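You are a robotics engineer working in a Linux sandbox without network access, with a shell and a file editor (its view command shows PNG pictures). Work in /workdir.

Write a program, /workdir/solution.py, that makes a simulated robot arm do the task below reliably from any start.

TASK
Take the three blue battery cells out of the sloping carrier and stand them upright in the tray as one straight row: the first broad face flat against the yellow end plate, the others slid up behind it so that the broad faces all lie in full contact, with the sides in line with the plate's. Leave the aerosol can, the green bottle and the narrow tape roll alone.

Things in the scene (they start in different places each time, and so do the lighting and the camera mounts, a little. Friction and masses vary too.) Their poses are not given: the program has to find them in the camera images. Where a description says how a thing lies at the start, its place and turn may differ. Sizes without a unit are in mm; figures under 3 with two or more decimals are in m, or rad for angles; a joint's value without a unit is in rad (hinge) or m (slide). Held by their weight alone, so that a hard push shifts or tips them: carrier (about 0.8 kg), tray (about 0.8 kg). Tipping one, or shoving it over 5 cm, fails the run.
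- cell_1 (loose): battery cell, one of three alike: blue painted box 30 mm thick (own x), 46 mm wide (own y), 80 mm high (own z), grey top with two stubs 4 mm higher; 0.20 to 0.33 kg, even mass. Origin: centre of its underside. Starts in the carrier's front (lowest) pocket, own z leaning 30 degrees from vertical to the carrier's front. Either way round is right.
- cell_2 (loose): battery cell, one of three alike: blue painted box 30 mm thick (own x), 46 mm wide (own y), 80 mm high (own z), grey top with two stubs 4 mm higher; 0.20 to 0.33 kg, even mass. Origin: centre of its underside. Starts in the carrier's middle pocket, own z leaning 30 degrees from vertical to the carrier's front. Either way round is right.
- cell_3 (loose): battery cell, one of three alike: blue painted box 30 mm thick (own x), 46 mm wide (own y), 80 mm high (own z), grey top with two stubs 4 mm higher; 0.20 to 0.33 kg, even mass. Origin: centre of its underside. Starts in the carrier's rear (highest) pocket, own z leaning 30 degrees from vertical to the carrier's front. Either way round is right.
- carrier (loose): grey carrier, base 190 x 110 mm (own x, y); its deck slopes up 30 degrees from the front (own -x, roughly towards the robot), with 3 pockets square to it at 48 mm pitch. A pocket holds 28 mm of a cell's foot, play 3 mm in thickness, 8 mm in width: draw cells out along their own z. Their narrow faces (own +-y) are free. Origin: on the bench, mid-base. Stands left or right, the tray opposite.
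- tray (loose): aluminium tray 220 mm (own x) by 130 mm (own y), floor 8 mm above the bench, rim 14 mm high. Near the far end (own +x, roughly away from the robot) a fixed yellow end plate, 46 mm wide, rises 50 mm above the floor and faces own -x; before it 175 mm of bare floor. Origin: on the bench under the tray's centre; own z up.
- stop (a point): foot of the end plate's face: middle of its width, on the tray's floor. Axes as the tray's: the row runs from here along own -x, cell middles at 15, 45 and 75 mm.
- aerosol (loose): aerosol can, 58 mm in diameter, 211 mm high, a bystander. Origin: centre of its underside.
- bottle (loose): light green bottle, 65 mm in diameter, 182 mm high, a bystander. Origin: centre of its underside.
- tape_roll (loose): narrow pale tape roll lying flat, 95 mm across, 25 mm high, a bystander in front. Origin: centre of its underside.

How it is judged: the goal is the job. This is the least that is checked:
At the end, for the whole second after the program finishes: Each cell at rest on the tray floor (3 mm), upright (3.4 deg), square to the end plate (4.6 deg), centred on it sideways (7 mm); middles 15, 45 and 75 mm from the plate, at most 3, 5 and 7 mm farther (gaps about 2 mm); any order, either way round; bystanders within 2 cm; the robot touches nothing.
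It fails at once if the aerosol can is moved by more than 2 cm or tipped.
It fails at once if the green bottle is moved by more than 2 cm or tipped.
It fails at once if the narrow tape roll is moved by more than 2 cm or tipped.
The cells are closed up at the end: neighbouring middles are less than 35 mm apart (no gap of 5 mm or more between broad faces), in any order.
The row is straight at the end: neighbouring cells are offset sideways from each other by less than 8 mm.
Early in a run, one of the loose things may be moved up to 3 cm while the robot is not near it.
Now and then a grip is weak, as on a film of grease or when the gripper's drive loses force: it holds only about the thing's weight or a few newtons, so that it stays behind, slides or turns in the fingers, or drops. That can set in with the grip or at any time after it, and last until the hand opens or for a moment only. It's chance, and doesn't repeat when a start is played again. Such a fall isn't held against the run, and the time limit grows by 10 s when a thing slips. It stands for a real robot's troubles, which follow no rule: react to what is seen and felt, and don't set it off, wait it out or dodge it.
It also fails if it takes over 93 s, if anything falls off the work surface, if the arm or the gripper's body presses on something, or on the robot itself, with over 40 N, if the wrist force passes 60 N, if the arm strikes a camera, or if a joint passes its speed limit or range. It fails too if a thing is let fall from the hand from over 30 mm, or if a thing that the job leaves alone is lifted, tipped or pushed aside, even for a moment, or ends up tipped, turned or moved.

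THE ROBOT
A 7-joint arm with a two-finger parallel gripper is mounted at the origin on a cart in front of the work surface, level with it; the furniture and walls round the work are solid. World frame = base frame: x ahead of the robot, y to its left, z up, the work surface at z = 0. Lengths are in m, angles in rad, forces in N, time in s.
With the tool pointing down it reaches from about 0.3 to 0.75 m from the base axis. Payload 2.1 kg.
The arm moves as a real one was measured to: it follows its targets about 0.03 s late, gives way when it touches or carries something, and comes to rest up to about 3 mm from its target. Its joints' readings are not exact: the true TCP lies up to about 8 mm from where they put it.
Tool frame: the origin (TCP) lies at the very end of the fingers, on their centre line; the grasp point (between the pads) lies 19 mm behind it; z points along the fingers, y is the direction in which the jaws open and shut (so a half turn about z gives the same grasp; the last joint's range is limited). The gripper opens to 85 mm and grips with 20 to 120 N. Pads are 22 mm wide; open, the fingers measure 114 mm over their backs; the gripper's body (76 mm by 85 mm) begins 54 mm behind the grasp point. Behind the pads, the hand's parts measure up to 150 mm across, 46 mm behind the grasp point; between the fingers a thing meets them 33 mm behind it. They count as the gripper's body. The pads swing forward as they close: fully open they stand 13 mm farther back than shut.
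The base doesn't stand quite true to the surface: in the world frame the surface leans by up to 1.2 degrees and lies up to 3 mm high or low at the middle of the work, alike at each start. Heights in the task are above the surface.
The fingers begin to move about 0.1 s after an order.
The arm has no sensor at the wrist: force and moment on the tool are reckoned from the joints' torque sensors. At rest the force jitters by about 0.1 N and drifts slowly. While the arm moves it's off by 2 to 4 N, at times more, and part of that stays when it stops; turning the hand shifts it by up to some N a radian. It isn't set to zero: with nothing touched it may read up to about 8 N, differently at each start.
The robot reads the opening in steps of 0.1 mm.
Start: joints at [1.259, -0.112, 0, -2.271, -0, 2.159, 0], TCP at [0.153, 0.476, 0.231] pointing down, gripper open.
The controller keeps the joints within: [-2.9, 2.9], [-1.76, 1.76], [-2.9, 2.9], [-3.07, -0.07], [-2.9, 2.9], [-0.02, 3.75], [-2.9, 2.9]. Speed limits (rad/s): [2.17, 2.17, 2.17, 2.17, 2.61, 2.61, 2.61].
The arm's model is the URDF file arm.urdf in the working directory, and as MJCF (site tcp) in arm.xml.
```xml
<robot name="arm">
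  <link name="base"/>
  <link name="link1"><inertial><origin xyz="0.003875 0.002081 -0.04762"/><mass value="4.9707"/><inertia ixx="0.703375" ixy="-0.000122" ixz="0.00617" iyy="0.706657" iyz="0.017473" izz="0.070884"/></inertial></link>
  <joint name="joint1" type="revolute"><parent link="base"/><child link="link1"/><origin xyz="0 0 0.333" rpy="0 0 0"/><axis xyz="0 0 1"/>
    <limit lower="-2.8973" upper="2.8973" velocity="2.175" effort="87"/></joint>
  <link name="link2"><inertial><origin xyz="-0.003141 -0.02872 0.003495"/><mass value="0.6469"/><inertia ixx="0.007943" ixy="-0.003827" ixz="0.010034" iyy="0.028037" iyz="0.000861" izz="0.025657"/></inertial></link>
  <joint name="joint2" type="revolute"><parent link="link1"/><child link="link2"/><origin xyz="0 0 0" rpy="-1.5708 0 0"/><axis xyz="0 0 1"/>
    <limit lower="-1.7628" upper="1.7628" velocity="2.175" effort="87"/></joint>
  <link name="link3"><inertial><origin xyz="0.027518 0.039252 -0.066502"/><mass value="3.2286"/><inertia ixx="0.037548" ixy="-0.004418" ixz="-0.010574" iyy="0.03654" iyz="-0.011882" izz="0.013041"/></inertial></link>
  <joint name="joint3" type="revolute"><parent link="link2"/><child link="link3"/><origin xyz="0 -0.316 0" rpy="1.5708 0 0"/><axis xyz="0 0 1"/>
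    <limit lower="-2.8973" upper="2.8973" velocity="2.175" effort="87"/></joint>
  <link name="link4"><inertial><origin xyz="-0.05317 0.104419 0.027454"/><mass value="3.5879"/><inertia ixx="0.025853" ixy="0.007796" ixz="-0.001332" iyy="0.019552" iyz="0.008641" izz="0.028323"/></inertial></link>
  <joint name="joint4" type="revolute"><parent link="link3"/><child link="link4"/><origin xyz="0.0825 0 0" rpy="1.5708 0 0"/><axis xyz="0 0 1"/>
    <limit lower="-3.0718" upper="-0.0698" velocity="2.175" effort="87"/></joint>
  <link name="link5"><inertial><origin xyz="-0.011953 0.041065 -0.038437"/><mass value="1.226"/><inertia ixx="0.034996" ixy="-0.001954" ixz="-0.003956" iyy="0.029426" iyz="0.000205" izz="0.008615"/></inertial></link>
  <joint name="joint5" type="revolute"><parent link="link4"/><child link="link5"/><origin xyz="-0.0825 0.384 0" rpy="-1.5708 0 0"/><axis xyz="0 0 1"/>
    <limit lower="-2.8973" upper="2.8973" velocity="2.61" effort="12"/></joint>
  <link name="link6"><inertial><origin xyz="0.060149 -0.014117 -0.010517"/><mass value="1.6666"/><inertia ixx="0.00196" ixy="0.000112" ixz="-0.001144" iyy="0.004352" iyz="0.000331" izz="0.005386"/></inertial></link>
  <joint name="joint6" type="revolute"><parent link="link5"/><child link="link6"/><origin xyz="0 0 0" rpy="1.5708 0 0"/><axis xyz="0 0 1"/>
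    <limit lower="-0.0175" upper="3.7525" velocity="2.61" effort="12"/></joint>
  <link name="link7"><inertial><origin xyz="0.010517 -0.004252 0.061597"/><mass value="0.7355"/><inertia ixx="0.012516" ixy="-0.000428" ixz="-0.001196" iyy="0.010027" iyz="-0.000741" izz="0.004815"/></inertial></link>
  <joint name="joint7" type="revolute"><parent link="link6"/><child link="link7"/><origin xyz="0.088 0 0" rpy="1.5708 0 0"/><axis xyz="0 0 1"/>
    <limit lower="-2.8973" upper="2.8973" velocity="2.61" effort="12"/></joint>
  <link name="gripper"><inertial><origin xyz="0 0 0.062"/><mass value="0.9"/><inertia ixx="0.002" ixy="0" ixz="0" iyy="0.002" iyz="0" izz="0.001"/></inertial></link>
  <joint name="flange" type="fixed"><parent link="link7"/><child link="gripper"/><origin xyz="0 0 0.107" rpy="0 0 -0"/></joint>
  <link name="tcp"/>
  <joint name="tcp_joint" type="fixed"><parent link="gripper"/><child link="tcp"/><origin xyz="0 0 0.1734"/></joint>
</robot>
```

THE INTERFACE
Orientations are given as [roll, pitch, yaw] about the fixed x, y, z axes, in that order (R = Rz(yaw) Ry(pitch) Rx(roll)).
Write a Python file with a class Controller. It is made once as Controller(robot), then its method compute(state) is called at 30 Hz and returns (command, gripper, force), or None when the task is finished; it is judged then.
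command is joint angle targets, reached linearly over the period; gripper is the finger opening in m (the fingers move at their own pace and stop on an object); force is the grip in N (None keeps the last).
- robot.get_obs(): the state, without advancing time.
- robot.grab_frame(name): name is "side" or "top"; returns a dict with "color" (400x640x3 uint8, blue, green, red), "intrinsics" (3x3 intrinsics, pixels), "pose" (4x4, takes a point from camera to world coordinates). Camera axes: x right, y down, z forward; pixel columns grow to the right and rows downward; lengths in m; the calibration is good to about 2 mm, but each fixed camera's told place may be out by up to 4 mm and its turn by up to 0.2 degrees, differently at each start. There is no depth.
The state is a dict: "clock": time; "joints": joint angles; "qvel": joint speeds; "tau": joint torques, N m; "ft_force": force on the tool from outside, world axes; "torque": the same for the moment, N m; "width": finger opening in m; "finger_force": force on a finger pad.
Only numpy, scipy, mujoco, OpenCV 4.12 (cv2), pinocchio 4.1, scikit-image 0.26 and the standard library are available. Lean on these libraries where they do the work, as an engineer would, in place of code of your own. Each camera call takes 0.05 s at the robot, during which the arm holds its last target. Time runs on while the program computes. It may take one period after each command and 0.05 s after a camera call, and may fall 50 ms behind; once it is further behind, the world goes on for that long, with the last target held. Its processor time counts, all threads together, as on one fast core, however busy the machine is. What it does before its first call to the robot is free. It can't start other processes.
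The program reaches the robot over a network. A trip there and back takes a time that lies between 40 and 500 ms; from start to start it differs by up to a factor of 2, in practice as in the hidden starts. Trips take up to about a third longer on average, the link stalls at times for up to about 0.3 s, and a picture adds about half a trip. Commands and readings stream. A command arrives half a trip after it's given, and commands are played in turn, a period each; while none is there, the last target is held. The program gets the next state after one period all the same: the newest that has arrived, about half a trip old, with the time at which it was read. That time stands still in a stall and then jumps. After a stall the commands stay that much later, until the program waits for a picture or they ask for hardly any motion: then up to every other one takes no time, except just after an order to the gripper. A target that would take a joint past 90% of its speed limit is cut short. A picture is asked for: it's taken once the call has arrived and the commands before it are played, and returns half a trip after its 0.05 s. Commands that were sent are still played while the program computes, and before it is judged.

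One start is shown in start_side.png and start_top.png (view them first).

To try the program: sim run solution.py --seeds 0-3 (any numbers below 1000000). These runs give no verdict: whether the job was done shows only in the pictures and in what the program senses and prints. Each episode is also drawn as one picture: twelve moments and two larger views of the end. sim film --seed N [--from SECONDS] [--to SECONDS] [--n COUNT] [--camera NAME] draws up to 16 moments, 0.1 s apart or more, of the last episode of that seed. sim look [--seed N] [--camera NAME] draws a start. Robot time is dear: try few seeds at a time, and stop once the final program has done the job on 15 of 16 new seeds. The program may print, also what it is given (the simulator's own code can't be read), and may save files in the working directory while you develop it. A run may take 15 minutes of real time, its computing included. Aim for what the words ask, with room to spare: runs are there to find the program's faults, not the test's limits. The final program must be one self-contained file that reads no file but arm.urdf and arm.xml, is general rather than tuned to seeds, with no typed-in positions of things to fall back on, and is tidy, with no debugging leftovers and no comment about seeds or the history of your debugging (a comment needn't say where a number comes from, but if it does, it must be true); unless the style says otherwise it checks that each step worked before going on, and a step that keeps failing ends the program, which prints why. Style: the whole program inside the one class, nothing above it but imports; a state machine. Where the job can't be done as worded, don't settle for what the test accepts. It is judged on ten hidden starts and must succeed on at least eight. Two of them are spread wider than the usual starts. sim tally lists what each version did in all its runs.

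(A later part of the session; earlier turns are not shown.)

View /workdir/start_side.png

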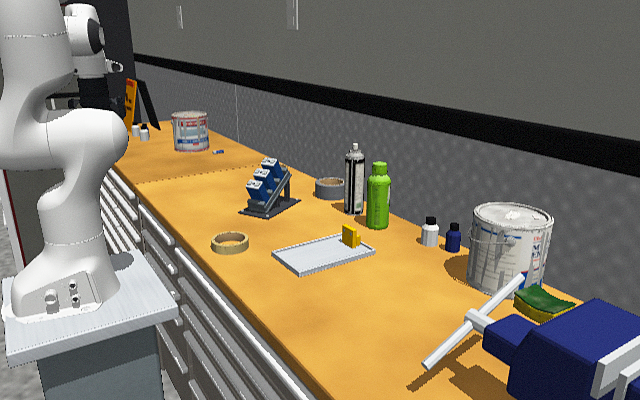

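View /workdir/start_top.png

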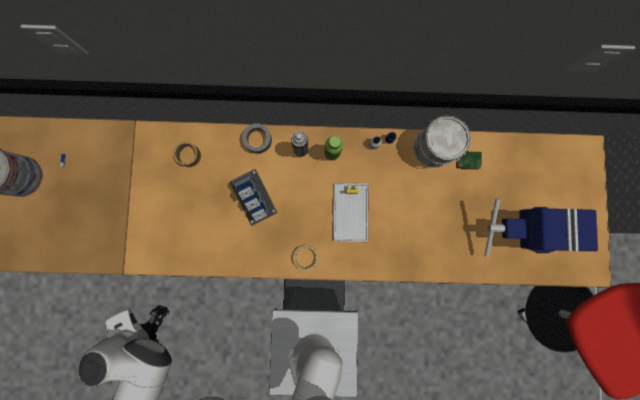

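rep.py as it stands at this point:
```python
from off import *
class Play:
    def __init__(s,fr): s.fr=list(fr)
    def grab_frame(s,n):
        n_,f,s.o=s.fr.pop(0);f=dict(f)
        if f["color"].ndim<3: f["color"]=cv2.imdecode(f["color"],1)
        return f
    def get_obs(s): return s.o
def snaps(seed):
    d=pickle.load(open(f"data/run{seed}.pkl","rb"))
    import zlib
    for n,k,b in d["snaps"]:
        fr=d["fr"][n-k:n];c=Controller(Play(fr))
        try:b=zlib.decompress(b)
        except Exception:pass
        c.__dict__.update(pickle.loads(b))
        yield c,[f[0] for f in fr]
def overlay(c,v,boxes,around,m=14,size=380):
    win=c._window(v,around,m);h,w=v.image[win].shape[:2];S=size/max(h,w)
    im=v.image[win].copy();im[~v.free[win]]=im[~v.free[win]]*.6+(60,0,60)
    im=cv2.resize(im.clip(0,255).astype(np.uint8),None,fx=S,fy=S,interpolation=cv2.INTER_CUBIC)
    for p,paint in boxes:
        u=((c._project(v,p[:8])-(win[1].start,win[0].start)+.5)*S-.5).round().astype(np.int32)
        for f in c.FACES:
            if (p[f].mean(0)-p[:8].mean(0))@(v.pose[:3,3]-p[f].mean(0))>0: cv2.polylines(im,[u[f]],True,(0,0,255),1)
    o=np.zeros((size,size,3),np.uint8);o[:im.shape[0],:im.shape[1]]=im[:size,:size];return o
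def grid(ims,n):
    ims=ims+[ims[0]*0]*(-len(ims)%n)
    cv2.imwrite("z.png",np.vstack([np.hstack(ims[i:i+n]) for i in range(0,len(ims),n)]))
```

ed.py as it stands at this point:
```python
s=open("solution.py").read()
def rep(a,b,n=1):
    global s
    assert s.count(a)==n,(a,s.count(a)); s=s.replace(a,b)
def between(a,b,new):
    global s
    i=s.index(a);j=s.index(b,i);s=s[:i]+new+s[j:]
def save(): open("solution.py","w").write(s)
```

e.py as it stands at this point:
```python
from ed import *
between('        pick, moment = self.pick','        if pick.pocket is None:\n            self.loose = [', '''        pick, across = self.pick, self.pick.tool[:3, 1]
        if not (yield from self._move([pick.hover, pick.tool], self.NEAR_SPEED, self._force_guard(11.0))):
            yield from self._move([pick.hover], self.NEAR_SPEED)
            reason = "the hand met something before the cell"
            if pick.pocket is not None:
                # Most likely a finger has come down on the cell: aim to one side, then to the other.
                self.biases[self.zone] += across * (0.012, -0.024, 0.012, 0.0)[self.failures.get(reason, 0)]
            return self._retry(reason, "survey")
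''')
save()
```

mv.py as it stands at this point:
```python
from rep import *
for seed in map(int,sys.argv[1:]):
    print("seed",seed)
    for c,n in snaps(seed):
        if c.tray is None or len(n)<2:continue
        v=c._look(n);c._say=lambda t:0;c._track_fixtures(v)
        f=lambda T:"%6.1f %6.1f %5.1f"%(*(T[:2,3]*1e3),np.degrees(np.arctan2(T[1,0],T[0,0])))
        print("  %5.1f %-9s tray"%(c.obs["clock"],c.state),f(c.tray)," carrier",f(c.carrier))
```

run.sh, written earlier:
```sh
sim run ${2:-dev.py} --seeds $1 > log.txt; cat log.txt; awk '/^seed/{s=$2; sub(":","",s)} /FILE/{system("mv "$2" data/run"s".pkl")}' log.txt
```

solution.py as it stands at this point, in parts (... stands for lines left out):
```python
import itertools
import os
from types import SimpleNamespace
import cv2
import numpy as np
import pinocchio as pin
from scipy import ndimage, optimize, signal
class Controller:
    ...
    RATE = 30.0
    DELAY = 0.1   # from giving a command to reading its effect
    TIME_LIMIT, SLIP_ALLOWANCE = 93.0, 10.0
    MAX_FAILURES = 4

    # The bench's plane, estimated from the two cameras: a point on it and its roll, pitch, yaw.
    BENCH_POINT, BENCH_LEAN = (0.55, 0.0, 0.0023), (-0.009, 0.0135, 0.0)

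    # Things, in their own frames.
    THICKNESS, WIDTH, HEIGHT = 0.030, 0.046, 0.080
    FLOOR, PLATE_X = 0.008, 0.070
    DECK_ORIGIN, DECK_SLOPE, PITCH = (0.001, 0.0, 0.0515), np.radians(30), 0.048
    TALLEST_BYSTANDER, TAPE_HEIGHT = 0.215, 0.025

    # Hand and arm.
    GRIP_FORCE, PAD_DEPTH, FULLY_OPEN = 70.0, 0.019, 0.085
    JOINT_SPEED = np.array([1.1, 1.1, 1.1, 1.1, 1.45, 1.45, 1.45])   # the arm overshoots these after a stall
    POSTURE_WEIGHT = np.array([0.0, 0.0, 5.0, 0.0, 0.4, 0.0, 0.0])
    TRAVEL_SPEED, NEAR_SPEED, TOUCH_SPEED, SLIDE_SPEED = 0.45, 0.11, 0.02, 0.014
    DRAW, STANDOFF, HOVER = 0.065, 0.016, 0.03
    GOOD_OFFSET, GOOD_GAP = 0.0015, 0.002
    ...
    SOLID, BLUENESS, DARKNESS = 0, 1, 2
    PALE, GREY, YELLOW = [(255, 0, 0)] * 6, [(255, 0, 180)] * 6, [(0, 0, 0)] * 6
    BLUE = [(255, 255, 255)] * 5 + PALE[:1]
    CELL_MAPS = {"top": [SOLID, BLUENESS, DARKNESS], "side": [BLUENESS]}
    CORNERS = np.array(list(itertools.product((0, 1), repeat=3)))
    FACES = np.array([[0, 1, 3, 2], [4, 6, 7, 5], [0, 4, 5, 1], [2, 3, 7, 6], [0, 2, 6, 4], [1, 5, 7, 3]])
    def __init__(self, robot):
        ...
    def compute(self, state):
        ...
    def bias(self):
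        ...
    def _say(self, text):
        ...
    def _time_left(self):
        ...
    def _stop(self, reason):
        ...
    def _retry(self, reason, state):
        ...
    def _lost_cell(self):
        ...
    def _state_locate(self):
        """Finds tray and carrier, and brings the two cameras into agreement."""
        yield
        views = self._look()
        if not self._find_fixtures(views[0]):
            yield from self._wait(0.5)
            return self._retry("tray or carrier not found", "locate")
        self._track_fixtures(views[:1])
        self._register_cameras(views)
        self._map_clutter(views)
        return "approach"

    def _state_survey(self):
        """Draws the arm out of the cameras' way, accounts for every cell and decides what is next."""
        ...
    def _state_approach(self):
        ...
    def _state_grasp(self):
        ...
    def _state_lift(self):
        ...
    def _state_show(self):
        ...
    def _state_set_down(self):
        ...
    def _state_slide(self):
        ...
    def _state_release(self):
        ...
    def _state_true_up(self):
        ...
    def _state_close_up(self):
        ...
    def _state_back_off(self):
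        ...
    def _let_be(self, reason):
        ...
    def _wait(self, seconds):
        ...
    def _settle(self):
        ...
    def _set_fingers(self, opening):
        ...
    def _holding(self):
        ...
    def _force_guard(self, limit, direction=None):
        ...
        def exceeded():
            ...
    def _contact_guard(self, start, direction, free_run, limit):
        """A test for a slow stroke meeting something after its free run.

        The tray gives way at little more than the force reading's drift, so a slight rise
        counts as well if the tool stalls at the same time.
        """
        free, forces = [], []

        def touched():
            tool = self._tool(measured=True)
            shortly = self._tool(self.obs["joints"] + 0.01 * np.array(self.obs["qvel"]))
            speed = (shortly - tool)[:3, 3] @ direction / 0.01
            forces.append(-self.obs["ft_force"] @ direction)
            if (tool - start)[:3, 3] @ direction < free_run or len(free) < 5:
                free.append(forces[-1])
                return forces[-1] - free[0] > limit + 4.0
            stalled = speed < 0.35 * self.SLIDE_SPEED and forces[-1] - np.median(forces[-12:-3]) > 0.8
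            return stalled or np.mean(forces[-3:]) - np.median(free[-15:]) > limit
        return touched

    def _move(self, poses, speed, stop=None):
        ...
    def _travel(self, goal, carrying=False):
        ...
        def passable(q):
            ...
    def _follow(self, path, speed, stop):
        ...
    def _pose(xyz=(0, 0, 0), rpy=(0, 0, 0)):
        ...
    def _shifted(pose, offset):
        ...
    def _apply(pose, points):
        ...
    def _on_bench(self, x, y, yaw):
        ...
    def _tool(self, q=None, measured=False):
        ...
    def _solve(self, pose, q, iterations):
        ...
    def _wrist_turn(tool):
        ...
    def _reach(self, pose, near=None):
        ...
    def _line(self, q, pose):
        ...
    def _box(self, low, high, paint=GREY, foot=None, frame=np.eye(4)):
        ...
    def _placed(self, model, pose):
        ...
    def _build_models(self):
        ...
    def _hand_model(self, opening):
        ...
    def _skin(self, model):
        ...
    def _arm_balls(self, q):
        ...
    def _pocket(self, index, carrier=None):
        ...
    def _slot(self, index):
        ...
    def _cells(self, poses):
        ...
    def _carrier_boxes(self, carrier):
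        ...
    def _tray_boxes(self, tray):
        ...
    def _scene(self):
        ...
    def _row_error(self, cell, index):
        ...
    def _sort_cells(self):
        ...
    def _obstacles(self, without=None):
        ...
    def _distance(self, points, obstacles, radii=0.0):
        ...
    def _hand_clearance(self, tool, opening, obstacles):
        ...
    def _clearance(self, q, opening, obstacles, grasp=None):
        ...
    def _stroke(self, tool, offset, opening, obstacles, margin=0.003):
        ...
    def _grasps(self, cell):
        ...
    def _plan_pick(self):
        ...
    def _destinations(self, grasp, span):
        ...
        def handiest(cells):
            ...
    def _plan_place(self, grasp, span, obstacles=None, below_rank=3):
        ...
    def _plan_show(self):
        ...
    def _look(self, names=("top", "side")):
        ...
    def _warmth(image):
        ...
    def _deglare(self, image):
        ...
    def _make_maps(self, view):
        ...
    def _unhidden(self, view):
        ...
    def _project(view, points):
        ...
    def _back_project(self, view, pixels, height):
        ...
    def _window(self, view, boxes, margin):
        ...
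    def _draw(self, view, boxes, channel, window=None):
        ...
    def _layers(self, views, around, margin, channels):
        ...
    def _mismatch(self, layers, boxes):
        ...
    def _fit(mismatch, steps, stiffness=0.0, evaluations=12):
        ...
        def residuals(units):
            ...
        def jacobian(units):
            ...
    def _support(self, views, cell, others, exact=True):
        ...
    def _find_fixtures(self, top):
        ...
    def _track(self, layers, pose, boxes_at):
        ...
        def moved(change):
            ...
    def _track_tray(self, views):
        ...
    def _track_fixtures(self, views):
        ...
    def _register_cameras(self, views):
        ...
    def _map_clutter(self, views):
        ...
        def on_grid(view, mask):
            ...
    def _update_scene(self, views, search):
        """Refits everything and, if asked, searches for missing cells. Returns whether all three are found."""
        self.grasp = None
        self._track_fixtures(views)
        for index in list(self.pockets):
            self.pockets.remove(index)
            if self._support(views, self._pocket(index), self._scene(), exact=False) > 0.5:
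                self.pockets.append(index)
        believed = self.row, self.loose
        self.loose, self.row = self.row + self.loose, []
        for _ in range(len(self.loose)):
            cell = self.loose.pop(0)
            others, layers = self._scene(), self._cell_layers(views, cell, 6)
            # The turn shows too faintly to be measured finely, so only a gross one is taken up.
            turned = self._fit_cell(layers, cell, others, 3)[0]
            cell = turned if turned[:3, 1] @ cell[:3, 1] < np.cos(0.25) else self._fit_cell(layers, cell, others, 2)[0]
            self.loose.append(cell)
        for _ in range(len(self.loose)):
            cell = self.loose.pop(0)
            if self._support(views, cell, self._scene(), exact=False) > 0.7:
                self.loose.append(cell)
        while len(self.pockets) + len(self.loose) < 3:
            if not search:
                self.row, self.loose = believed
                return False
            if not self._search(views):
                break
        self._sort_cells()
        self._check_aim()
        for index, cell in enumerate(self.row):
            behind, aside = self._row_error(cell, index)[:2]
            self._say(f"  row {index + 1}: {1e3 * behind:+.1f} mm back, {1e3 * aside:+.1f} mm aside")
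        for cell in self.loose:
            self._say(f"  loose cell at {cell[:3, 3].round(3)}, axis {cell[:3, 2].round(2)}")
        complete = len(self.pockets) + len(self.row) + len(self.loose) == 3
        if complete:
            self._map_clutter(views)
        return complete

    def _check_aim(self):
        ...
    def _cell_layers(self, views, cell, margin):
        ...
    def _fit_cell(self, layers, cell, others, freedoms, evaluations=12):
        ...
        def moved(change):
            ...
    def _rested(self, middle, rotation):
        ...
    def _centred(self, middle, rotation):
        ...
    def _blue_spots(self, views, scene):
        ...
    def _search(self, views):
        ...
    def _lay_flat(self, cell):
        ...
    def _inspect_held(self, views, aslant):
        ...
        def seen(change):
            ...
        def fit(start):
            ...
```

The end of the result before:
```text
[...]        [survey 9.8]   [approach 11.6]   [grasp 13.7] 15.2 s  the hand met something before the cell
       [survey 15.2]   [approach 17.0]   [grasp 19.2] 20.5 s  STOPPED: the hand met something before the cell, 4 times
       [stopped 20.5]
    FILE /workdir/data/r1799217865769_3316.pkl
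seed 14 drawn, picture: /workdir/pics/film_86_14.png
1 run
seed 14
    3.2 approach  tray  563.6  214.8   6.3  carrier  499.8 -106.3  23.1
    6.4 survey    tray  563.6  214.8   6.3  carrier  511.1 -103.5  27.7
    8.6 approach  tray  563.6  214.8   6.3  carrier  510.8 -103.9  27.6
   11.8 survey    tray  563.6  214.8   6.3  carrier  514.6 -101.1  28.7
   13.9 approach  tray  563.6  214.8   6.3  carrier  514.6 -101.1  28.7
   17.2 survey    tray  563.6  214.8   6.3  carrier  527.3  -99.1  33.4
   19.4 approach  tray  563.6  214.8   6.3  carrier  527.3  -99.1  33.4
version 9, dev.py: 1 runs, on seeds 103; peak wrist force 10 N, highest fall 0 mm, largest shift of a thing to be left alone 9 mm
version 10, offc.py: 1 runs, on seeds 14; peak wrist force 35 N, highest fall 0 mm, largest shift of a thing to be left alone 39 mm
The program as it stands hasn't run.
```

```bash
cd /workdir; cat > bs.py <<'E'
from rep import *
c0=Controller(None)
for seed in list(range(14))+[103]:
    L=pickle.load(open(f"data/run{seed}.pkl","rb"))["log"]
    i=next(i for i,l in enumerate(L) if l["finger_force"]>.1); j=next(i for i,l in enumerate(L) if l["finger_force"]>40)+3
    y=c0._tool(L[i]["q"])[:3,1]; y=y*np.sign(y[1])
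    pull=(L[j]["pm"]-L[j]["pc"])@y*1e3; f=np.mean([(l["ft_force"]-L[i-3]["ft_force"])@y for l in L[i:j-3]] or [0])
    c,_=list(snaps(seed))[-1]
    print("%3d carrier %s yaw %4.0f off %5.1f pull %5.1f f %5.1f | tray %s bias %s  cam shift top %s side %s"%(seed,c.carrier[:2,3].round(2),np.degrees(np.arctan2(c.carrier[1,0],c.carrier[0,0])),(L[i]["width"]+L[i-1]["width"]-.092)/4*1e3,pull,f,c.tray[:2,3].round(2),(c.biases["tray"]*1e3).round(1),(c.camera_shift["top"]*1e3).round(1),(c.camera_shift["side"]*1e3).round(1)))
E
OMP_NUM_THREADS=1 python bs.py; python - <<'E'
import pickle,numpy as np
np.set_printoptions(precision=3,suppress=True)
d=pickle.load(open("/workdir/data/s0.pkl","rb"));print(d["top"]["pose"],d["side"]["pose"],d["top"]["intrinsics"])
E
```

```text
  0 carrier [0.55 0.19] yaw  -20 off   2.7 pull   0.3 f  -0.1 | tray [ 0.63 -0.21] bias [ 0.7 -6.5  0. ]  cam shift top [-1.6  1.  -0. ] side [ 1.6 -1.   2.6]
  1 carrier [ 0.45 -0.15] yaw   28 off   8.8 pull  -1.7 f  -0.2 | tray [0.62 0.16] bias [-0.2 -4.7  0. ]  cam shift top [ 3.4 -1.9  0. ] side [-3.4  1.9  3. ]
  2 carrier [0.54 0.27] yaw    2 off   1.4 pull   0.1 f  -1.3 | tray [ 0.56 -0.15] bias [-1.  -4.5  0. ]  cam shift top [-1.9  1.1 -0. ] side [ 1.9 -1.1 -3.8]
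  3 carrier [ 0.47 -0.12] yaw   16 off   3.9 pull  -0.7 f  -0.9 | tray [0.61 0.23] bias [ 0.6  3.5 -0. ]  cam shift top [-0.5  0.3 -0. ] side [ 0.5 -0.3  1. ]
  4 carrier [0.54 0.24] yaw    6 off   1.8 pull   0.4 f   3.4 | tray [ 0.52 -0.22] bias [-0.8 -4.6  0. ]  cam shift top [ 1.5 -0.9  0. ] side [-1.5  0.9  1.2]
  5 carrier [ 0.58 -0.21] yaw    7 off   8.8 pull  -2.8 f  -3.8 | tray [0.61 0.13] bias [0.1 0.3 0. ]  cam shift top [-0.3  0.2 -0. ] side [ 0.3 -0.2 -3.8]
  6 carrier [0.53 0.27] yaw  -14 off   2.7 pull   0.2 f  -0.0 | tray [ 0.58 -0.1 ] bias [-0.3 -3.   0. ]  cam shift top [ 0.5 -0.3  0. ] side [-0.5  0.3 -4. ]
  7 carrier [ 0.47 -0.21] yaw    0 off   5.8 pull  -1.8 f  -2.8 | tray [0.59 0.11] bias [ 1.  -6.4  0. ]  cam shift top [-2.1  1.3 -0. ] side [ 2.1 -1.3 -0.6]
  8 carrier [0.53 0.23] yaw   20 off   3.9 pull   0.1 f  -4.4 | tray [ 0.57 -0.21] bias [-0.2 -3.3  0. ]  cam shift top [ 1.8 -1.1  0. ] side [-1.8  1.1  2. ]
  9 carrier [ 0.52 -0.18] yaw    7 off   7.6 pull  -2.3 f  -2.8 | tray [0.55 0.25] bias [ 1.2 -5.8  0. ]  cam shift top [-3.3  1.9 -0. ] side [ 3.3 -1.9  1.2]
 10 carrier [0.57 0.09] yaw  -19 off   0.5 pull  -0.0 f   0.0 | tray [ 0.57 -0.22] bias [  1.7 -10.    0.1]  cam shift top [-1.2  0.8 -0. ] side [ 1.2 -0.8 -2.3]
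 11 carrier [0.47 0.08] yaw  -36 off   5.8 pull   1.3 f   1.0 | tray [ 0.49 -0.14] bias [0. 0. 0.]  cam shift top [ 1.4 -0.8  0. ] side [-1.4  0.8 -5.9]
 12 carrier [ 0.52 -0.28] yaw   -8 off  13.5 pull  -2.2 f  -1.8 | tray [0.44 0.33] bias [-0.2 -0.8  0. ]  cam shift top [-1.2  0.7 -0. ] side [ 1.2 -0.7  0.6]
 13 carrier [ 0.58 -0.16] yaw    3 off   8.8 pull  -2.6 f  -1.2 | tray [0.63 0.11] bias [-0.2 -0.9  0. ]  cam shift top [-1.1  0.7 -0. ] side [ 1.1 -0.7 -0.8]
103 carrier [ 0.53 -0.3 ] yaw  -19 off  12.8 pull  -3.0 f  -2.1 | tray [0.5  0.08] bias [  1.  -11.9   0.1]  cam shift top [-1.3  0.8 -0. ] side [ 1.3 -0.8 -2.1]
[[ 0.004 -0.998  0.069  0.494]
 [-1.    -0.005 -0.01   0.032]
 [ 0.01  -0.068 -0.998  1.388]
 [ 0.     0.     0.     1.   ]] [[ 0.832 -0.213  0.512 -0.103]
 [-0.554 -0.274  0.786 -1.041]
 [-0.027 -0.938 -0.346  0.533]
 [ 0.     0.     0.     1.   ]] [[366.987   0.    318.341]
 [  0.    366.987 193.103]
 [  0.      0.      1.   ]]
```

```bash
cd /workdir; cat > e.py <<'E'
from ed import *
rep('''
    # Things, in their own frames.''','''    # The arm's usual bias in y, estimated by touch and by camera: its value at y = 0 and its slope along y.
    USUAL_BIAS = (-0.003, 0.02)

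    # Things, in their own frames.''')
rep('''        self._map_clutter(views)
        return "approach"
''','''        self._map_clutter(views)
        for name, bias in self.biases.items():
            bias[1] += self.USUAL_BIAS[0] + self.USUAL_BIAS[1] * getattr(self, name)[1, 3]
        return "approach"
''')
save()
E
python e.py; sed -i 's/(0,.024,0)/(0,.022,0)/' offc.py; bash run.sh 14 offc.py | cut -c1-200|grep -v "inspect True";  OMP_NUM_THREADS=1 python mv.py 14; sim tally | tail -2
```

```text
seed 14: ran (67.07 s, 2.46 s of it while the program computed)
  peaks (forces smoothed over 0.04 s; joint_speed as a share of its limit): {'wrist_N': 23.3, 'joint_speed': 0.59}
  printed:
       [locate 0.0]   [approach 0.0](cpu 0.64)  3.2 s  the tray lies 22 mm from where it was expected
       [grasp 3.0]  4.5 s  the hand met something before the cell
       [survey 4.5]   [approach 6.2]   [grasp 8.4]carrier bias [ 9.  -3.1  0.1]
       [lift 10.2]   [show 11.0] 14.4 s  the cell has moved in the fingers: 16 mm, -0 deg
       [set_down 14.2]      inspect False dG [ 5.4 -0.  -0.1] bias [ 0.5 -3.1  0. ]
       [slide 17.2] 19.4 s  cell 1 slid up, no contact felt at +5.6 mm
       [release 19.6]   [approach 20.5] 23.3 s  the tray lies 14 mm from where it was expected
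     23.3 s    row 1: +3.5 mm back, +8.5 mm aside
       [grasp 23.1](cpu 0.36)carrier bias [ 9.  -3.1  0.1]
       [lift 25.0]   [show 25.7] 28.8 s  the cell has moved in the fingers: 15 mm, 1 deg
       [set_down 28.6]      inspect False dG [-3.8  0.   4.9] bias [  1.7 -11.5   0.1]
       [slide 32.0] 34.0 s  cell 2 slid up, contact felt at +0.0 mm
       [release 34.2]   [approach 35.2] 37.5 s    row 1: +4.0 mm back, +8.5 mm aside
     37.5 s    row 2: +5.3 mm back, -4.4 mm aside
       [grasp 37.3]carrier bias [ 9.  -3.1  0.1]
       [lift 39.1]   [show 39.9] 42.7 s  the cell has moved in the fingers: 14 mm, 1 deg
       [set_down 42.5]      inspect False dG [-1.4  0.   4.4] bias [ 1.4 -9.3  0.1]
       [slide 45.8] 48.0 s  cell 3 slid up, contact felt at -0.3 mm
       [release 48.2]   [survey 49.1] 51.0 s    row 1: +1.4 mm back, +6.9 mm aside
     51.0 s    row 2: +2.6 mm back, -5.6 mm aside
     51.0 s    row 3: +2.7 mm back, -3.3 mm aside
       [true_up 50.7](cpu 0.43) 53.9 s  cell 1 pinched at 45.1 mm
     55.4 s  cell 2 pinched at 45.9 mm
     56.9 s  cell 3 pinched at 45.8 mm
       [close_up 58.2]   [survey 63.6] 65.3 s    row 1: +1.0 mm back, -0.1 mm aside
     65.3 s    row 2: +1.7 mm back, -0.3 mm aside
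     65.3 s    row 3: -0.0 mm back, -0.9 mm aside
     65.3 s  DONE: the row is straight and closed
       [done 65.1](cpu 0.49)
    FILE /workdir/data/r1799218031410_3386.pkl
seed 14 drawn, picture: /workdir/pics/film_87_14.png
1 run
seed 14
    3.2 approach  tray  563.7  214.8   6.3  carrier  499.8 -106.4  23.1
    6.5 survey    tray  563.7  214.8   6.3  carrier  506.3 -103.3  25.5
    8.6 approach  tray  563.6  214.8   6.3  carrier  506.2 -103.4  25.5
   14.4 show      tray  564.2  215.1   6.2  carrier  506.5  -99.8  24.3
   23.3 approach  tray  578.3  214.9   7.9  carrier  505.4 -100.3  24.2
   28.8 show      tray  578.8  214.9   7.9  carrier  506.8  -99.7  24.2
   37.5 approach  tray  578.7  214.8   7.9  carrier  505.4 -100.3  24.2
   42.7 show      tray  579.3  214.9   8.0  carrier  506.5  -99.5  24.8
   51.0 survey    tray  578.8  214.8   7.9  carrier  506.5  -99.5  24.8
   65.3 survey    tray  582.3  215.2   7.9  carrier  506.5  -99.5  24.8
version 11, offc.py: 1 runs, on seeds 14; peak wrist force 23 N, highest fall 0 mm, largest shift of a thing to be left alone 10 mm
The program as it stands hasn't run.
```

```bash
cd /workdir; cat > e.py <<'E'
from ed import *
between('            if (tool - start)[:3, 3] @ direction < free_run or','        return touched','''            run = (tool - start)[:3, 3] @ direction
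            if run > free_run - 0.003 and len(free) > 5 and speed < 0.35 * self.SLIDE_SPEED:
                if forces[-1] - np.median(forces[-12:-3]) > 0.8:
                    return True
            if run < free_run or not free:
                free.append(forces[-1])
                return forces[-1] - free[0] > limit + 4.0
            return np.mean(forces[-3:]) - np.median(free[-15:]) > limit
''')
save()
E
python e.py; awk 'length>120' solution.py; sed -n 186,232p solution.py; md5sum solution.py; sim run solution.py --seeds 200-203 | tee f1.txt | grep -v "  row"; sim tally | tail -1
```

```text
                return self._retry("a cell is not where it was left", "survey")
        return "grasp"

    def _state_grasp(self):
        """Takes hold of the cell. What the fingers feel of being off its centre corrects the arm's bias."""
        pick, across = self.pick, self.pick.tool[:3, 1]
        if not (yield from self._move([pick.hover, pick.tool], self.NEAR_SPEED, self._force_guard(11.0))):
            yield from self._move([pick.hover], self.NEAR_SPEED)
            reason = "the hand met something before the cell"
            if pick.pocket is not None:
                # Most likely a finger has come down on the cell: aim to one side, then to the other.
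                self.biases[self.zone] += across * (0.012, -0.024, 0.012, 0.0)[self.failures.get(reason, 0)]
            return self._retry(reason, "survey")
        if pick.pocket is None:
            self.loose = [cell for cell in self.loose if cell is not pick.cell]
        else:
            self.pockets.remove(pick.pocket)
        self.grasp = pick.grasp
        first_touch = yield from self._set_fingers(0.0)
        yield from self._wait(0.15)
        pull = (self._tool(measured=True) - self._tool())[:3, 3] @ across
        pick.pulled = pull * across
        if pick.pocket is not None and abs(pull) > 0.001:
            self.biases[self.zone] += np.sign(pull) * across * max(abs(pull), (first_touch - pick.span) / 2)
        if abs(self.obs["width"] - pick.span) > 0.004 or self.obs["finger_force"] < 0.3 * self.GRIP_FORCE:
            self._say(f"fingers at {1e3 * self.obs['width']:.1f} mm, {self.obs['finger_force']:.0f} N")
            return (yield from self._let_be("no firm grip on the cell"))
        return "lift"

    def _state_lift(self):
        """Draws the cell out from where the closing fingers have pulled the hand."""
        start = self._shifted(self._tool(), self.pick.pulled * (0.5 if self.pick.pocket is None else 1.0))
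        end = self._shifted(start, self.pick.lift)
        if not (yield from self._move([start, end], self.NEAR_SPEED, self._force_guard(20.0))):
            yield from self._move([start], self.NEAR_SPEED)
            return (yield from self._let_be("the cell is stuck"))
        if not self._holding():
            return self._lost_cell()
        self.place, self.zone = self.pick.place, "tray"
        return "show" if self.place.in_row else "set_down"

    def _state_show(self):
        """Holds the cell aslant over the tray, where both cameras see it together with the plate."""
        q = self._plan_show()
        if q is None:
            return "set_down"
        arrived = yield from self._travel(q, carrying=True)
be4ccf84abe50ffb8fb08d8a73932d59  solution.py
seed 200: ran (54.76 s, 1.72 s of it while the program computed)
  peaks (forces smoothed over 0.04 s; joint_speed as a share of its limit): {'wrist_N': 12.54, 'joint_speed': 0.75}
  printed:
      8.3 s  the tray lies 27 mm from where it was expected
     13.2 s  cell 1 slid up, contact felt at -0.9 mm
     28.3 s  cell 2 slid up, contact felt at +1.9 mm
     42.9 s  cell 3 slid up, contact felt at +0.4 mm
     53.2 s  DONE: the row is straight and closed
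seed 201: ran (58.34 s, 1.8 s of it while the program computed)
  peaks (forces smoothed over 0.04 s; joint_speed as a share of its limit): {'wrist_N': 12.09, 'joint_speed': 0.64}
  printed:
      7.5 s  the tray lies 20 mm from where it was expected
     12.8 s  cell 1 slid up, contact felt at +1.0 mm
     27.2 s  cell 2 slid up, contact felt at -0.3 mm
     41.2 s  cell 3 slid up, contact felt at +1.9 mm
     47.0 s  cell 1 pinched at 45.1 mm
     48.5 s  cell 2 pinched at 45.1 mm
     56.7 s  DONE: the row is straight and closed
seed 202: ran (62.27 s, 2.55 s of it while the program computed)
  peaks (forces smoothed over 0.04 s; joint_speed as a share of its limit): {'wrist_N': 7.55, 'joint_speed': 0.63}
  printed:
      8.5 s  the tray lies 22 mm from where it was expected
     13.6 s  cell 1 slid up, contact felt at -0.2 mm
     28.9 s  cell 2 slid up, contact felt at +1.2 mm
     35.2 s  the cell slipped out of the fingers
     50.7 s  cell 3 slid up, contact felt at +1.7 mm
     60.8 s  DONE: the row is straight and closed
seed 203: ran (66.81 s, 2.11 s of it while the program computed)
  peaks (forces smoothed over 0.04 s; joint_speed as a share of its limit): {'wrist_N': 7.13, 'joint_speed': 0.61}
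  printed:
      2.6 s  the tray lies 21 mm from where it was expected
      4.2 s  fingers at 45.9 mm, 11 N
      5.5 s  no firm grip on the cell
     20.3 s  cell 1 slid up, contact felt at -0.8 mm
     35.6 s  cell 2 slid up, contact felt at -0.2 mm
     49.9 s  cell 3 slid up, contact felt at -0.8 mm
     55.5 s  cell 1 pinched at 45.1 mm
     57.0 s  cell 2 pinched at 45.1 mm
     65.3 s  DONE: the row is straight and closed
seed 200 drawn, picture: /workdir/pics/film_91_200.png
seed 201 drawn, picture: /workdir/pics/film_91_201.png
seed 202 drawn, picture: /workdir/pics/film_91_202.png
seed 203 drawn, picture: /workdir/pics/film_91_203.png
4 run
version 12, solution.py as it stands: 4 runs, on seeds 200-203; peak wrist force 12 N, highest fall 0 mm, largest shift of a thing to be left alone 1 mm
```

```bash
cd /workdir; sim run solution.py --seeds 204-207 | tee f2.txt | grep -v "  row"; sim tally | tail -1
```

View /workdir/pics/film_91_202.png

```text
seed 204: ran (56.89 s, 1.88 s of it while the program computed)
  peaks (forces smoothed over 0.04 s; joint_speed as a share of its limit): {'wrist_N': 8.45, 'joint_speed': 0.59}
  printed:
      8.1 s  the tray lies 25 mm from where it was expected
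     13.0 s  cell 1 slid up, contact felt at +0.1 mm
     27.6 s  cell 2 slid up, contact felt at +0.1 mm
     41.7 s  cell 3 slid up, contact felt at +0.4 mm
     47.6 s  cell 1 pinched at 45.1 mm
     55.3 s  DONE: the row is straight and closed
seed 205: ran (56.77 s, 1.83 s of it while the program computed)
  peaks (forces smoothed over 0.04 s; joint_speed as a share of its limit): {'wrist_N': 8.03, 'joint_speed': 0.6}
  printed:
      2.7 s  the tray lies 20 mm from where it was expected
     12.8 s  cell 1 slid up, contact felt at +0.9 mm
     27.2 s  cell 2 slid up, contact felt at +1.1 mm
     41.3 s  cell 3 slid up, contact felt at +0.6 mm
     46.7 s  cell 1 pinched at 45.1 mm
     55.2 s  DONE: the row is straight and closed
seed 206: ran (59.78 s, 2.01 s of it while the program computed)
  peaks (forces smoothed over 0.04 s; joint_speed as a share of its limit): {'wrist_N': 7.07, 'joint_speed': 0.6}
  printed:
      2.7 s  the tray lies 21 mm from where it was expected
     13.1 s  cell 1 slid up, contact felt at +1.2 mm
     18.7 s  fingers at 45.9 mm, 15 N
     19.9 s  no firm grip on the cell
     34.2 s  cell 2 slid up, contact felt at -1.6 mm
     48.2 s  cell 3 slid up, contact felt at +4.4 mm
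     58.2 s  DONE: the row is straight and closed
seed 207: ran (55.78 s, 1.63 s of it while the program computed)
  peaks (forces smoothed over 0.04 s; joint_speed as a share of its limit): {'wrist_N': 8.02, 'joint_speed': 0.63}
  printed:
      2.6 s  the tray lies 16 mm from where it was expected
     12.5 s  cell 1 slid up, contact felt at -1.6 mm
     26.5 s  cell 2 slid up, contact felt at +0.0 mm
     39.8 s  cell 3 slid up, contact felt at +0.6 mm
     45.6 s  cell 1 pinched at 45.1 mm
     54.3 s  DONE: the row is straight and closed
seed 204 drawn, picture: /workdir/pics/film_95_204.png
seed 205 drawn, picture: /workdir/pics/film_95_205.png
seed 206 drawn, picture: /workdir/pics/film_95_206.png
seed 207 drawn, picture: /workdir/pics/film_95_207.png
4 run
version 12, solution.py as it stands: 8 runs, on seeds 200-207; peak wrist force 12 N, highest fall 0 mm, largest shift of a thing to be left alone 2 mm
```

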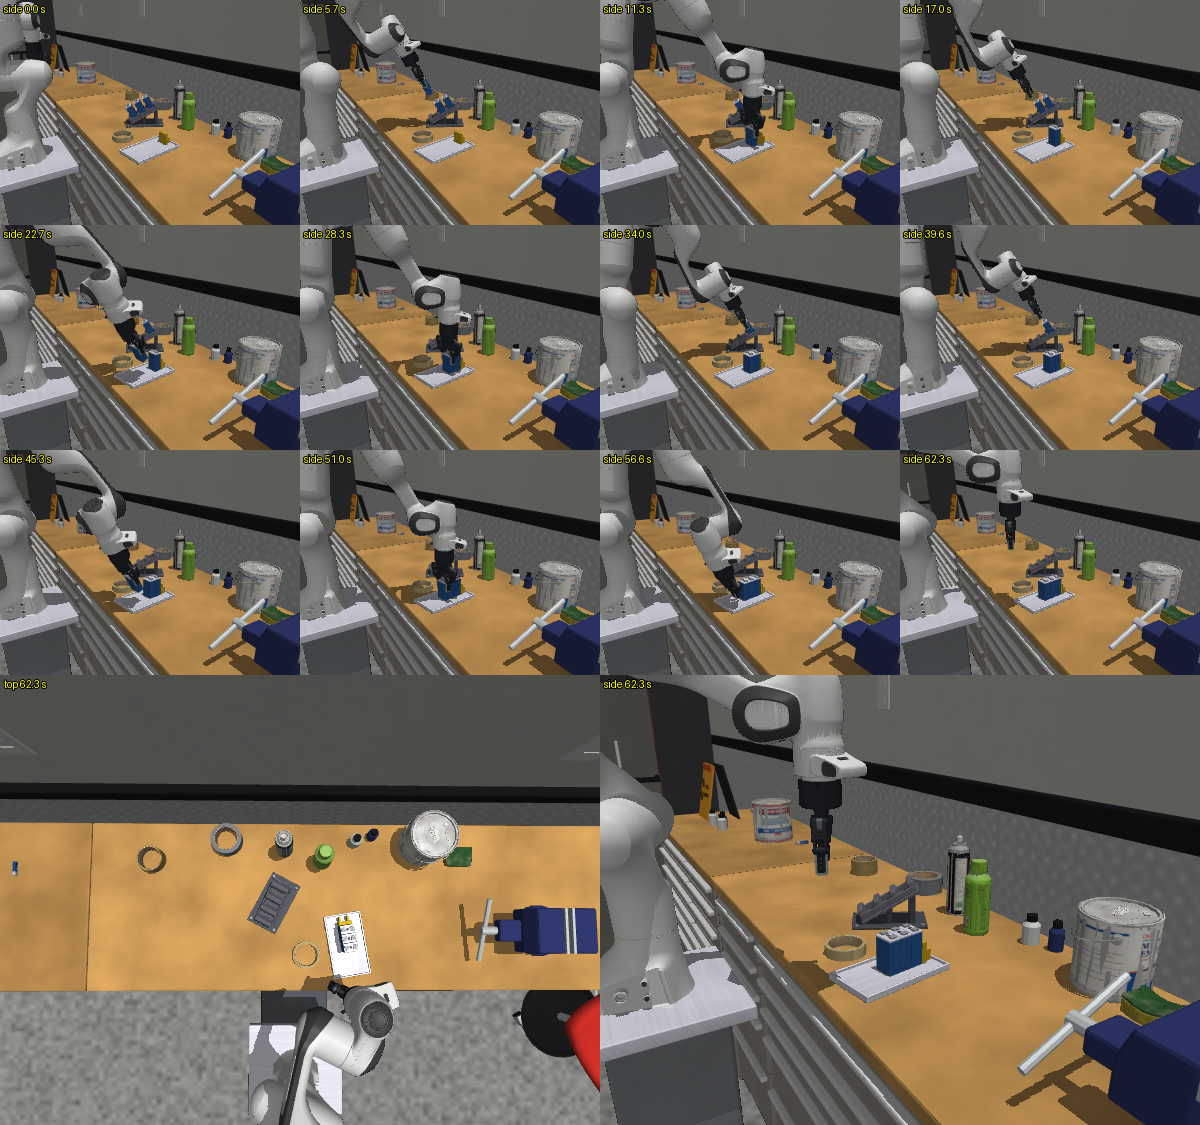

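```bash
cd /workdir; sim run solution.py --seeds 208-211 | tee f3.txt | grep -v "  row"; sim tally | tail -1
```

```text
seed 208: ran (57.59 s, 1.98 s of it while the program computed)
  peaks (forces smoothed over 0.04 s; joint_speed as a share of its limit): {'wrist_N': 7.95, 'joint_speed': 0.6}
  printed:
      8.0 s  the tray lies 29 mm from where it was expected
     12.4 s  cell 1 slid up, contact felt at -1.6 mm
     27.3 s  cell 2 slid up, contact felt at +4.7 mm
     41.0 s  cell 3 slid up, contact felt at +3.8 mm
     46.6 s  cell 2 pinched at 45.1 mm
     48.1 s  cell 3 pinched at 45.1 mm
     56.0 s  DONE: the row is straight and closed
seed 209: ran (79.3 s, 2.43 s of it while the program computed)
  peaks (forces smoothed over 0.04 s; joint_speed as a share of its limit): {'wrist_N': 11.27, 'joint_speed': 0.62}
  printed:
      9.6 s  the tray lies 17 mm from where it was expected
     14.0 s  cell 1 slid up, contact felt at +1.2 mm
     30.9 s  cell 2 slid up, no contact felt at +6.0 mm
     35.1 s    loose cell at [0.632 0.101 0.008], axis [0.01 0.01 1.  ]
     46.4 s  cell 2 slid up, contact felt at +1.0 mm
     60.7 s  cell 3 slid up, contact felt at +1.0 mm
     67.1 s  cell 1 pinched at 45.1 mm
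     68.9 s  cell 3 pinched at 45.1 mm
     77.8 s  DONE: the row is straight and closed
seed 210: ran (57.62 s, 1.54 s of it while the program computed)
  peaks (forces smoothed over 0.04 s; joint_speed as a share of its limit): {'wrist_N': 8.63, 'joint_speed': 0.59}
  printed:
      3.5 s  the tray lies 21 mm from where it was expected
     13.7 s  cell 1 slid up, contact felt at -1.4 mm
     28.1 s  cell 2 slid up, contact felt at +1.2 mm
     41.7 s  cell 3 slid up, contact felt at +1.5 mm
     47.7 s  cell 1 pinched at 45.1 mm
     56.1 s  DONE: the row is straight and closed
seed 211: ran (59.8 s, 1.91 s of it while the program computed)
  peaks (forces smoothed over 0.04 s; joint_speed as a share of its limit): {'wrist_N': 11.48, 'joint_speed': 0.73}
  printed:
      2.7 s  the tray lies 21 mm from where it was expected
     13.3 s  cell 1 slid up, contact felt at +1.5 mm
     27.6 s  cell 2 slid up, contact felt at +2.5 mm
     42.5 s  cell 3 slid up, contact felt at +2.1 mm
     48.2 s  cell 1 pinched at 45.1 mm
     49.7 s  cell 2 pinched at 45.0 mm
     58.2 s  DONE: the row is straight and closed
seed 208 drawn, picture: /workdir/pics/film_99_208.png
seed 209 drawn, picture: /workdir/pics/film_99_209.png
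seed 210 drawn, picture: /workdir/pics/film_99_210.png
seed 211 drawn, picture: /workdir/pics/film_99_211.png
4 run
version 12, solution.py as it stands: 12 runs, on seeds 200-211; peak wrist force 12 N, highest fall 0 mm, largest shift of a thing to be left alone 7 mm
```

```bash
cd /workdir; sed -n '/seed 209: ran/,/seed 210: ran/p' f3.txt; sim film --seed 209 --from 19 --to 47 --n 12; sim run solution.py --seeds 212-215 | tee f4.txt | grep -v "  row"; sim tally | tail -1
```

```text
seed 209: ran (79.3 s, 2.43 s of it while the program computed)
  peaks (forces smoothed over 0.04 s; joint_speed as a share of its limit): {'wrist_N': 11.27, 'joint_speed': 0.62}
  printed:
      9.6 s  the tray lies 17 mm from where it was expected
     14.0 s  cell 1 slid up, contact felt at +1.2 mm
     19.0 s    row 1: +5.2 mm back, -5.8 mm aside
     30.9 s  cell 2 slid up, no contact felt at +6.0 mm
     35.1 s    row 1: +2.0 mm back, -4.6 mm aside
     35.1 s    loose cell at [0.632 0.101 0.008], axis [0.01 0.01 1.  ]
     46.4 s  cell 2 slid up, contact felt at +1.0 mm
     49.6 s    row 1: +1.6 mm back, -7.1 mm aside
     49.6 s    row 2: +1.1 mm back, +0.4 mm aside
     60.7 s  cell 3 slid up, contact felt at +1.0 mm
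     64.1 s    row 1: +1.3 mm back, -7.1 mm aside
     64.1 s    row 2: +0.8 mm back, +0.6 mm aside
     64.1 s    row 3: +1.3 mm back, -1.8 mm aside
     67.1 s  cell 1 pinched at 45.1 mm
     68.9 s  cell 3 pinched at 45.1 mm
     77.8 s    row 1: +1.4 mm back, +0.9 mm aside
     77.8 s    row 2: +1.8 mm back, +0.6 mm aside
     77.8 s    row 3: +0.4 mm back, -0.3 mm aside
     77.8 s  DONE: the row is straight and closed
seed 210: ran (57.62 s, 1.54 s of it while the program computed)
picture: /workdir/pics/part_4_209.png
seed 212: ran (58.45 s, 1.91 s of it while the program computed)
  peaks (forces smoothed over 0.04 s; joint_speed as a share of its limit): {'wrist_N': 8.42, 'joint_speed': 0.59}
  printed:
      9.8 s  the tray lies 20 mm from where it was expected
     14.3 s  cell 1 slid up, contact felt at -3.1 mm
     29.3 s  cell 2 slid up, contact felt at +1.3 mm
     43.4 s  cell 3 slid up, contact felt at +0.9 mm
     49.1 s  cell 1 pinched at 45.1 mm
     56.9 s  DONE: the row is straight and closed
seed 213: ran (62.03 s, 2.23 s of it while the program computed)
  peaks (forces smoothed over 0.04 s; joint_speed as a share of its limit): {'wrist_N': 7.79, 'joint_speed': 0.65}
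  printed:
      3.6 s  the tray lies 18 mm from where it was expected
      5.3 s  fingers at 45.9 mm, 13 N
      6.5 s  no firm grip on the cell
     21.0 s  cell 1 slid up, contact felt at +0.3 mm
     35.8 s  cell 2 slid up, contact felt at +0.5 mm
     50.2 s  cell 3 slid up, contact felt at +1.4 mm
     60.6 s  DONE: the row is straight and closed
seed 214: ran (58.01 s, 1.76 s of it while the program computed)
  peaks (forces smoothed over 0.04 s; joint_speed as a share of its limit): {'wrist_N': 8.65, 'joint_speed': 0.62}
  printed:
      2.7 s  the tray lies 22 mm from where it was expected
     12.7 s  cell 1 slid up, contact felt at +0.5 mm
     27.0 s  cell 2 slid up, contact felt at +2.4 mm
     40.4 s  cell 3 slid up, contact felt at +2.0 mm
     46.2 s  cell 1 pinched at 45.1 mm
     48.2 s  cell 3 pinched at 45.1 mm
     56.5 s  DONE: the row is straight and closed
seed 215: ran (53.43 s, 1.86 s of it while the program computed)
  peaks (forces smoothed over 0.04 s; joint_speed as a share of its limit): {'wrist_N': 7.53, 'joint_speed': 0.59}
  printed:
      2.8 s  the tray lies 22 mm from where it was expected
     12.8 s  cell 1 slid up, contact felt at +0.7 mm
     25.7 s  cell 2 slid up, contact felt at +2.3 mm
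     38.2 s  cell 3 slid up, contact felt at +1.6 mm
     43.9 s  cell 2 pinched at 45.1 mm
     51.9 s  DONE: the row is straight and closed
seed 212 drawn, picture: /workdir/pics/film_103_212.png
seed 213 drawn, picture: /workdir/pics/film_103_213.png
seed 214 drawn, picture: /workdir/pics/film_103_214.png
seed 215 drawn, picture: /workdir/pics/film_103_215.png
4 run
version 12, solution.py as it stands: 16 runs, on seeds 200-215; peak wrist force 12 N, highest fall 0 mm, largest shift of a thing to be left alone 7 mm
```

```bash
cd /workdir; python - <<'E'
import cv2,numpy as np,glob,re
o=[]
for s in range(200,216):
    a=cv2.imread(glob.glob(f"pics/film_*_{s}.png")[0]);r=[]
    for im,box in((a[675:,600:],(150,330,120,420)),(a[675:,:600],(170,320,130,470))):
        y0,y1,x0,x1=box;p=im[y0:y1,x0:x1].astype(int);b,g,rr=p[...,0],p[...,1],p[...,2]
        m=((b>rr+25)&(b>g+10)&(rr<70)) if not r else ((b<70)&(g>.72*rr)&(rr>150))
        n,l,st,c=cv2.connectedComponentsWithStats(m.astype(np.uint8))
        k=1+st[1:,4].argmax() if n>1 else 0
        cx,cy=int(c[k][0]+x0),int(c[k][1]+y0)+(12 if r else 0);h=42 if not r else 32
        r.append(cv2.resize(im[cy-h:cy+h,cx-h:cx+h],(200,200),interpolation=cv2.INTER_CUBIC))
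    t=np.hstack(r);cv2.putText(t,str(s),(2,16),0,.6,(0,0,255),2);o.append(t)
cv2.imwrite("z.png",np.vstack([np.hstack(o[i:i+4]) for i in range(0,16,4)]))
T="".join(open(f"f{i}.txt").read() for i in (1,2,3,4))
R=np.array([[list(map(float,x)) for x in re.findall(r"row \d: (\S+) mm back, (\S+) mm aside",b)[-3:]] for b in T.split(": ran")[1:]])
print("back min/max",R[...,0].min(0),R[...,0].max(0),"aside",abs(R[...,1]).max(),"neigh",abs(np.diff(R[...,1],axis=1)).max());print(R[...,0].T)
E
md5sum solution.py; grep -niE "seed|debug|todo|open\(" solution.py; head -12 solution.py
```

View /workdir/z.png

View /workdir/pics/part_4_209.png

```text
back min/max [-0.6 -1.2 -1.7] [2.8 2.8 1.8] aside 2.3 neigh 2.5
[[ 2.8  1.9  2.5  2.1  1.3  0.2  2.1  1.9  0.9  1.4 -0.   1.1  1.5 -0.6
   0.9  0.3]
 [ 0.9  2.8  1.7  1.3  2.   0.3  2.4  2.1  1.8  1.8  0.1  0.5 -0.   0.2
  -1.2 -0.4]
 [ 0.4  0.7  0.7  1.8  0.7 -0.4 -0.6  0.5 -0.5  0.4 -1.6 -0.2 -0.9 -1.7
  -0.8 -0.6]]
be4ccf84abe50ffb8fb08d8a73932d59  solution.py
import itertools
import os
from types import SimpleNamespace

import cv2
import numpy as np
import pinocchio as pin
from scipy import ndimage, optimize, signal


class Controller:
    """Moves three battery cells from the sloping carrier into a closed row in the tray.
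```

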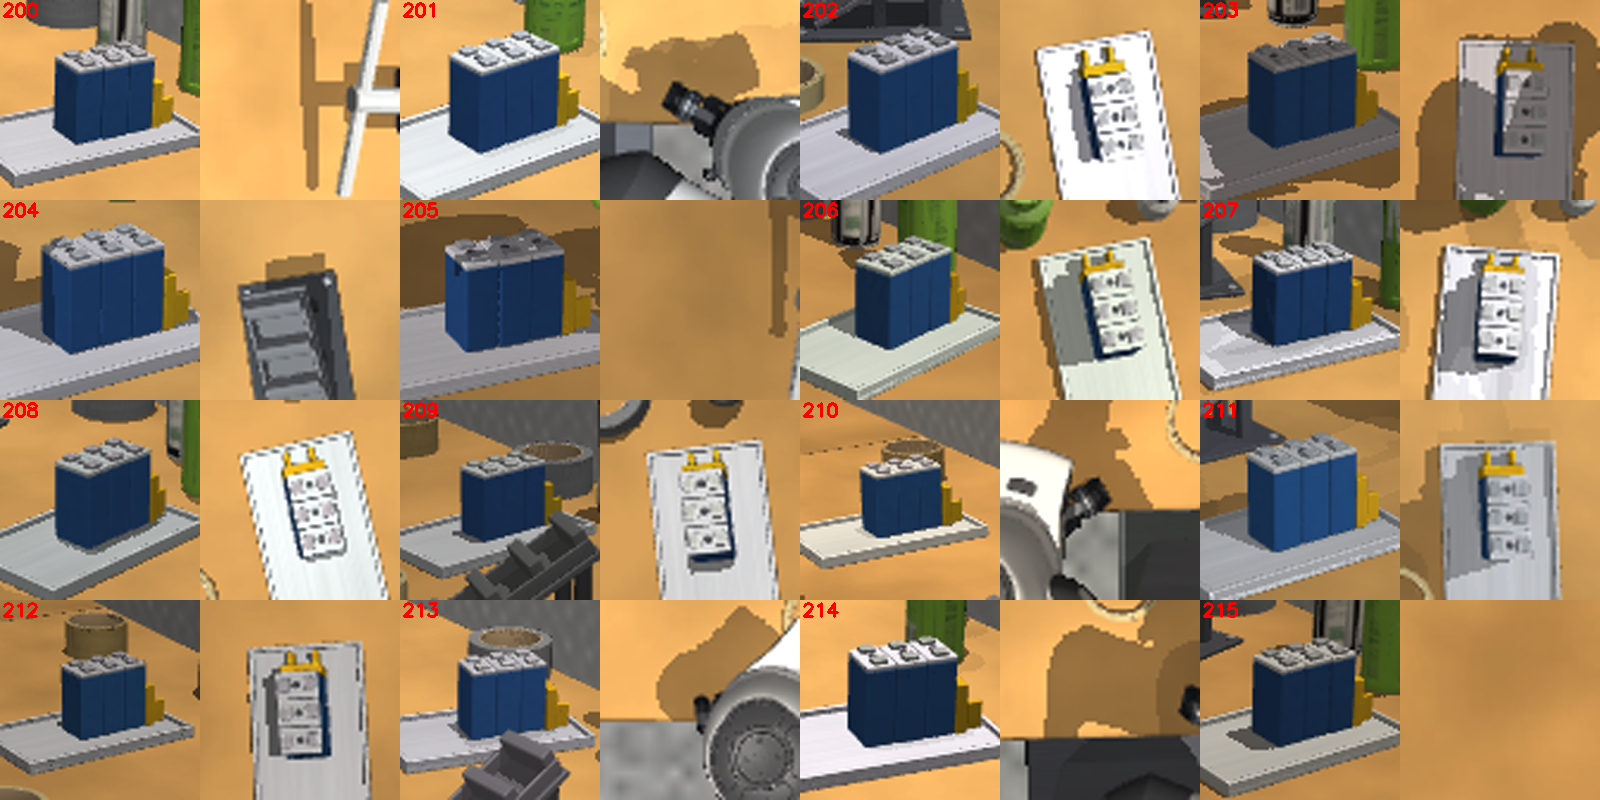

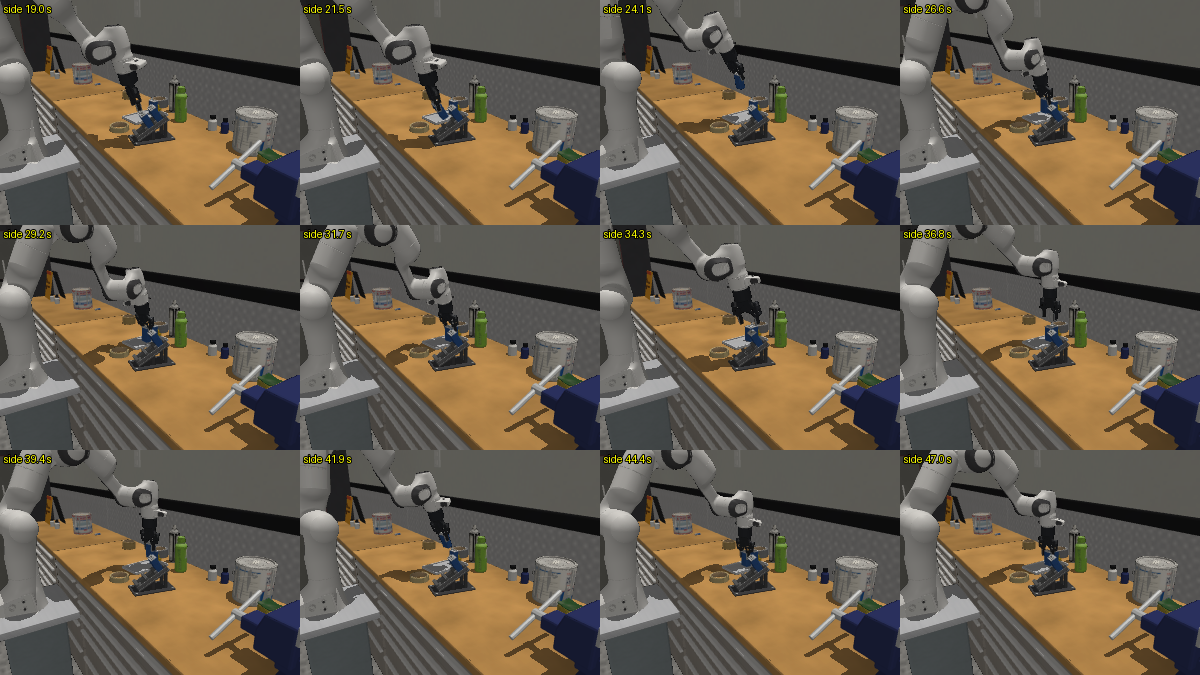

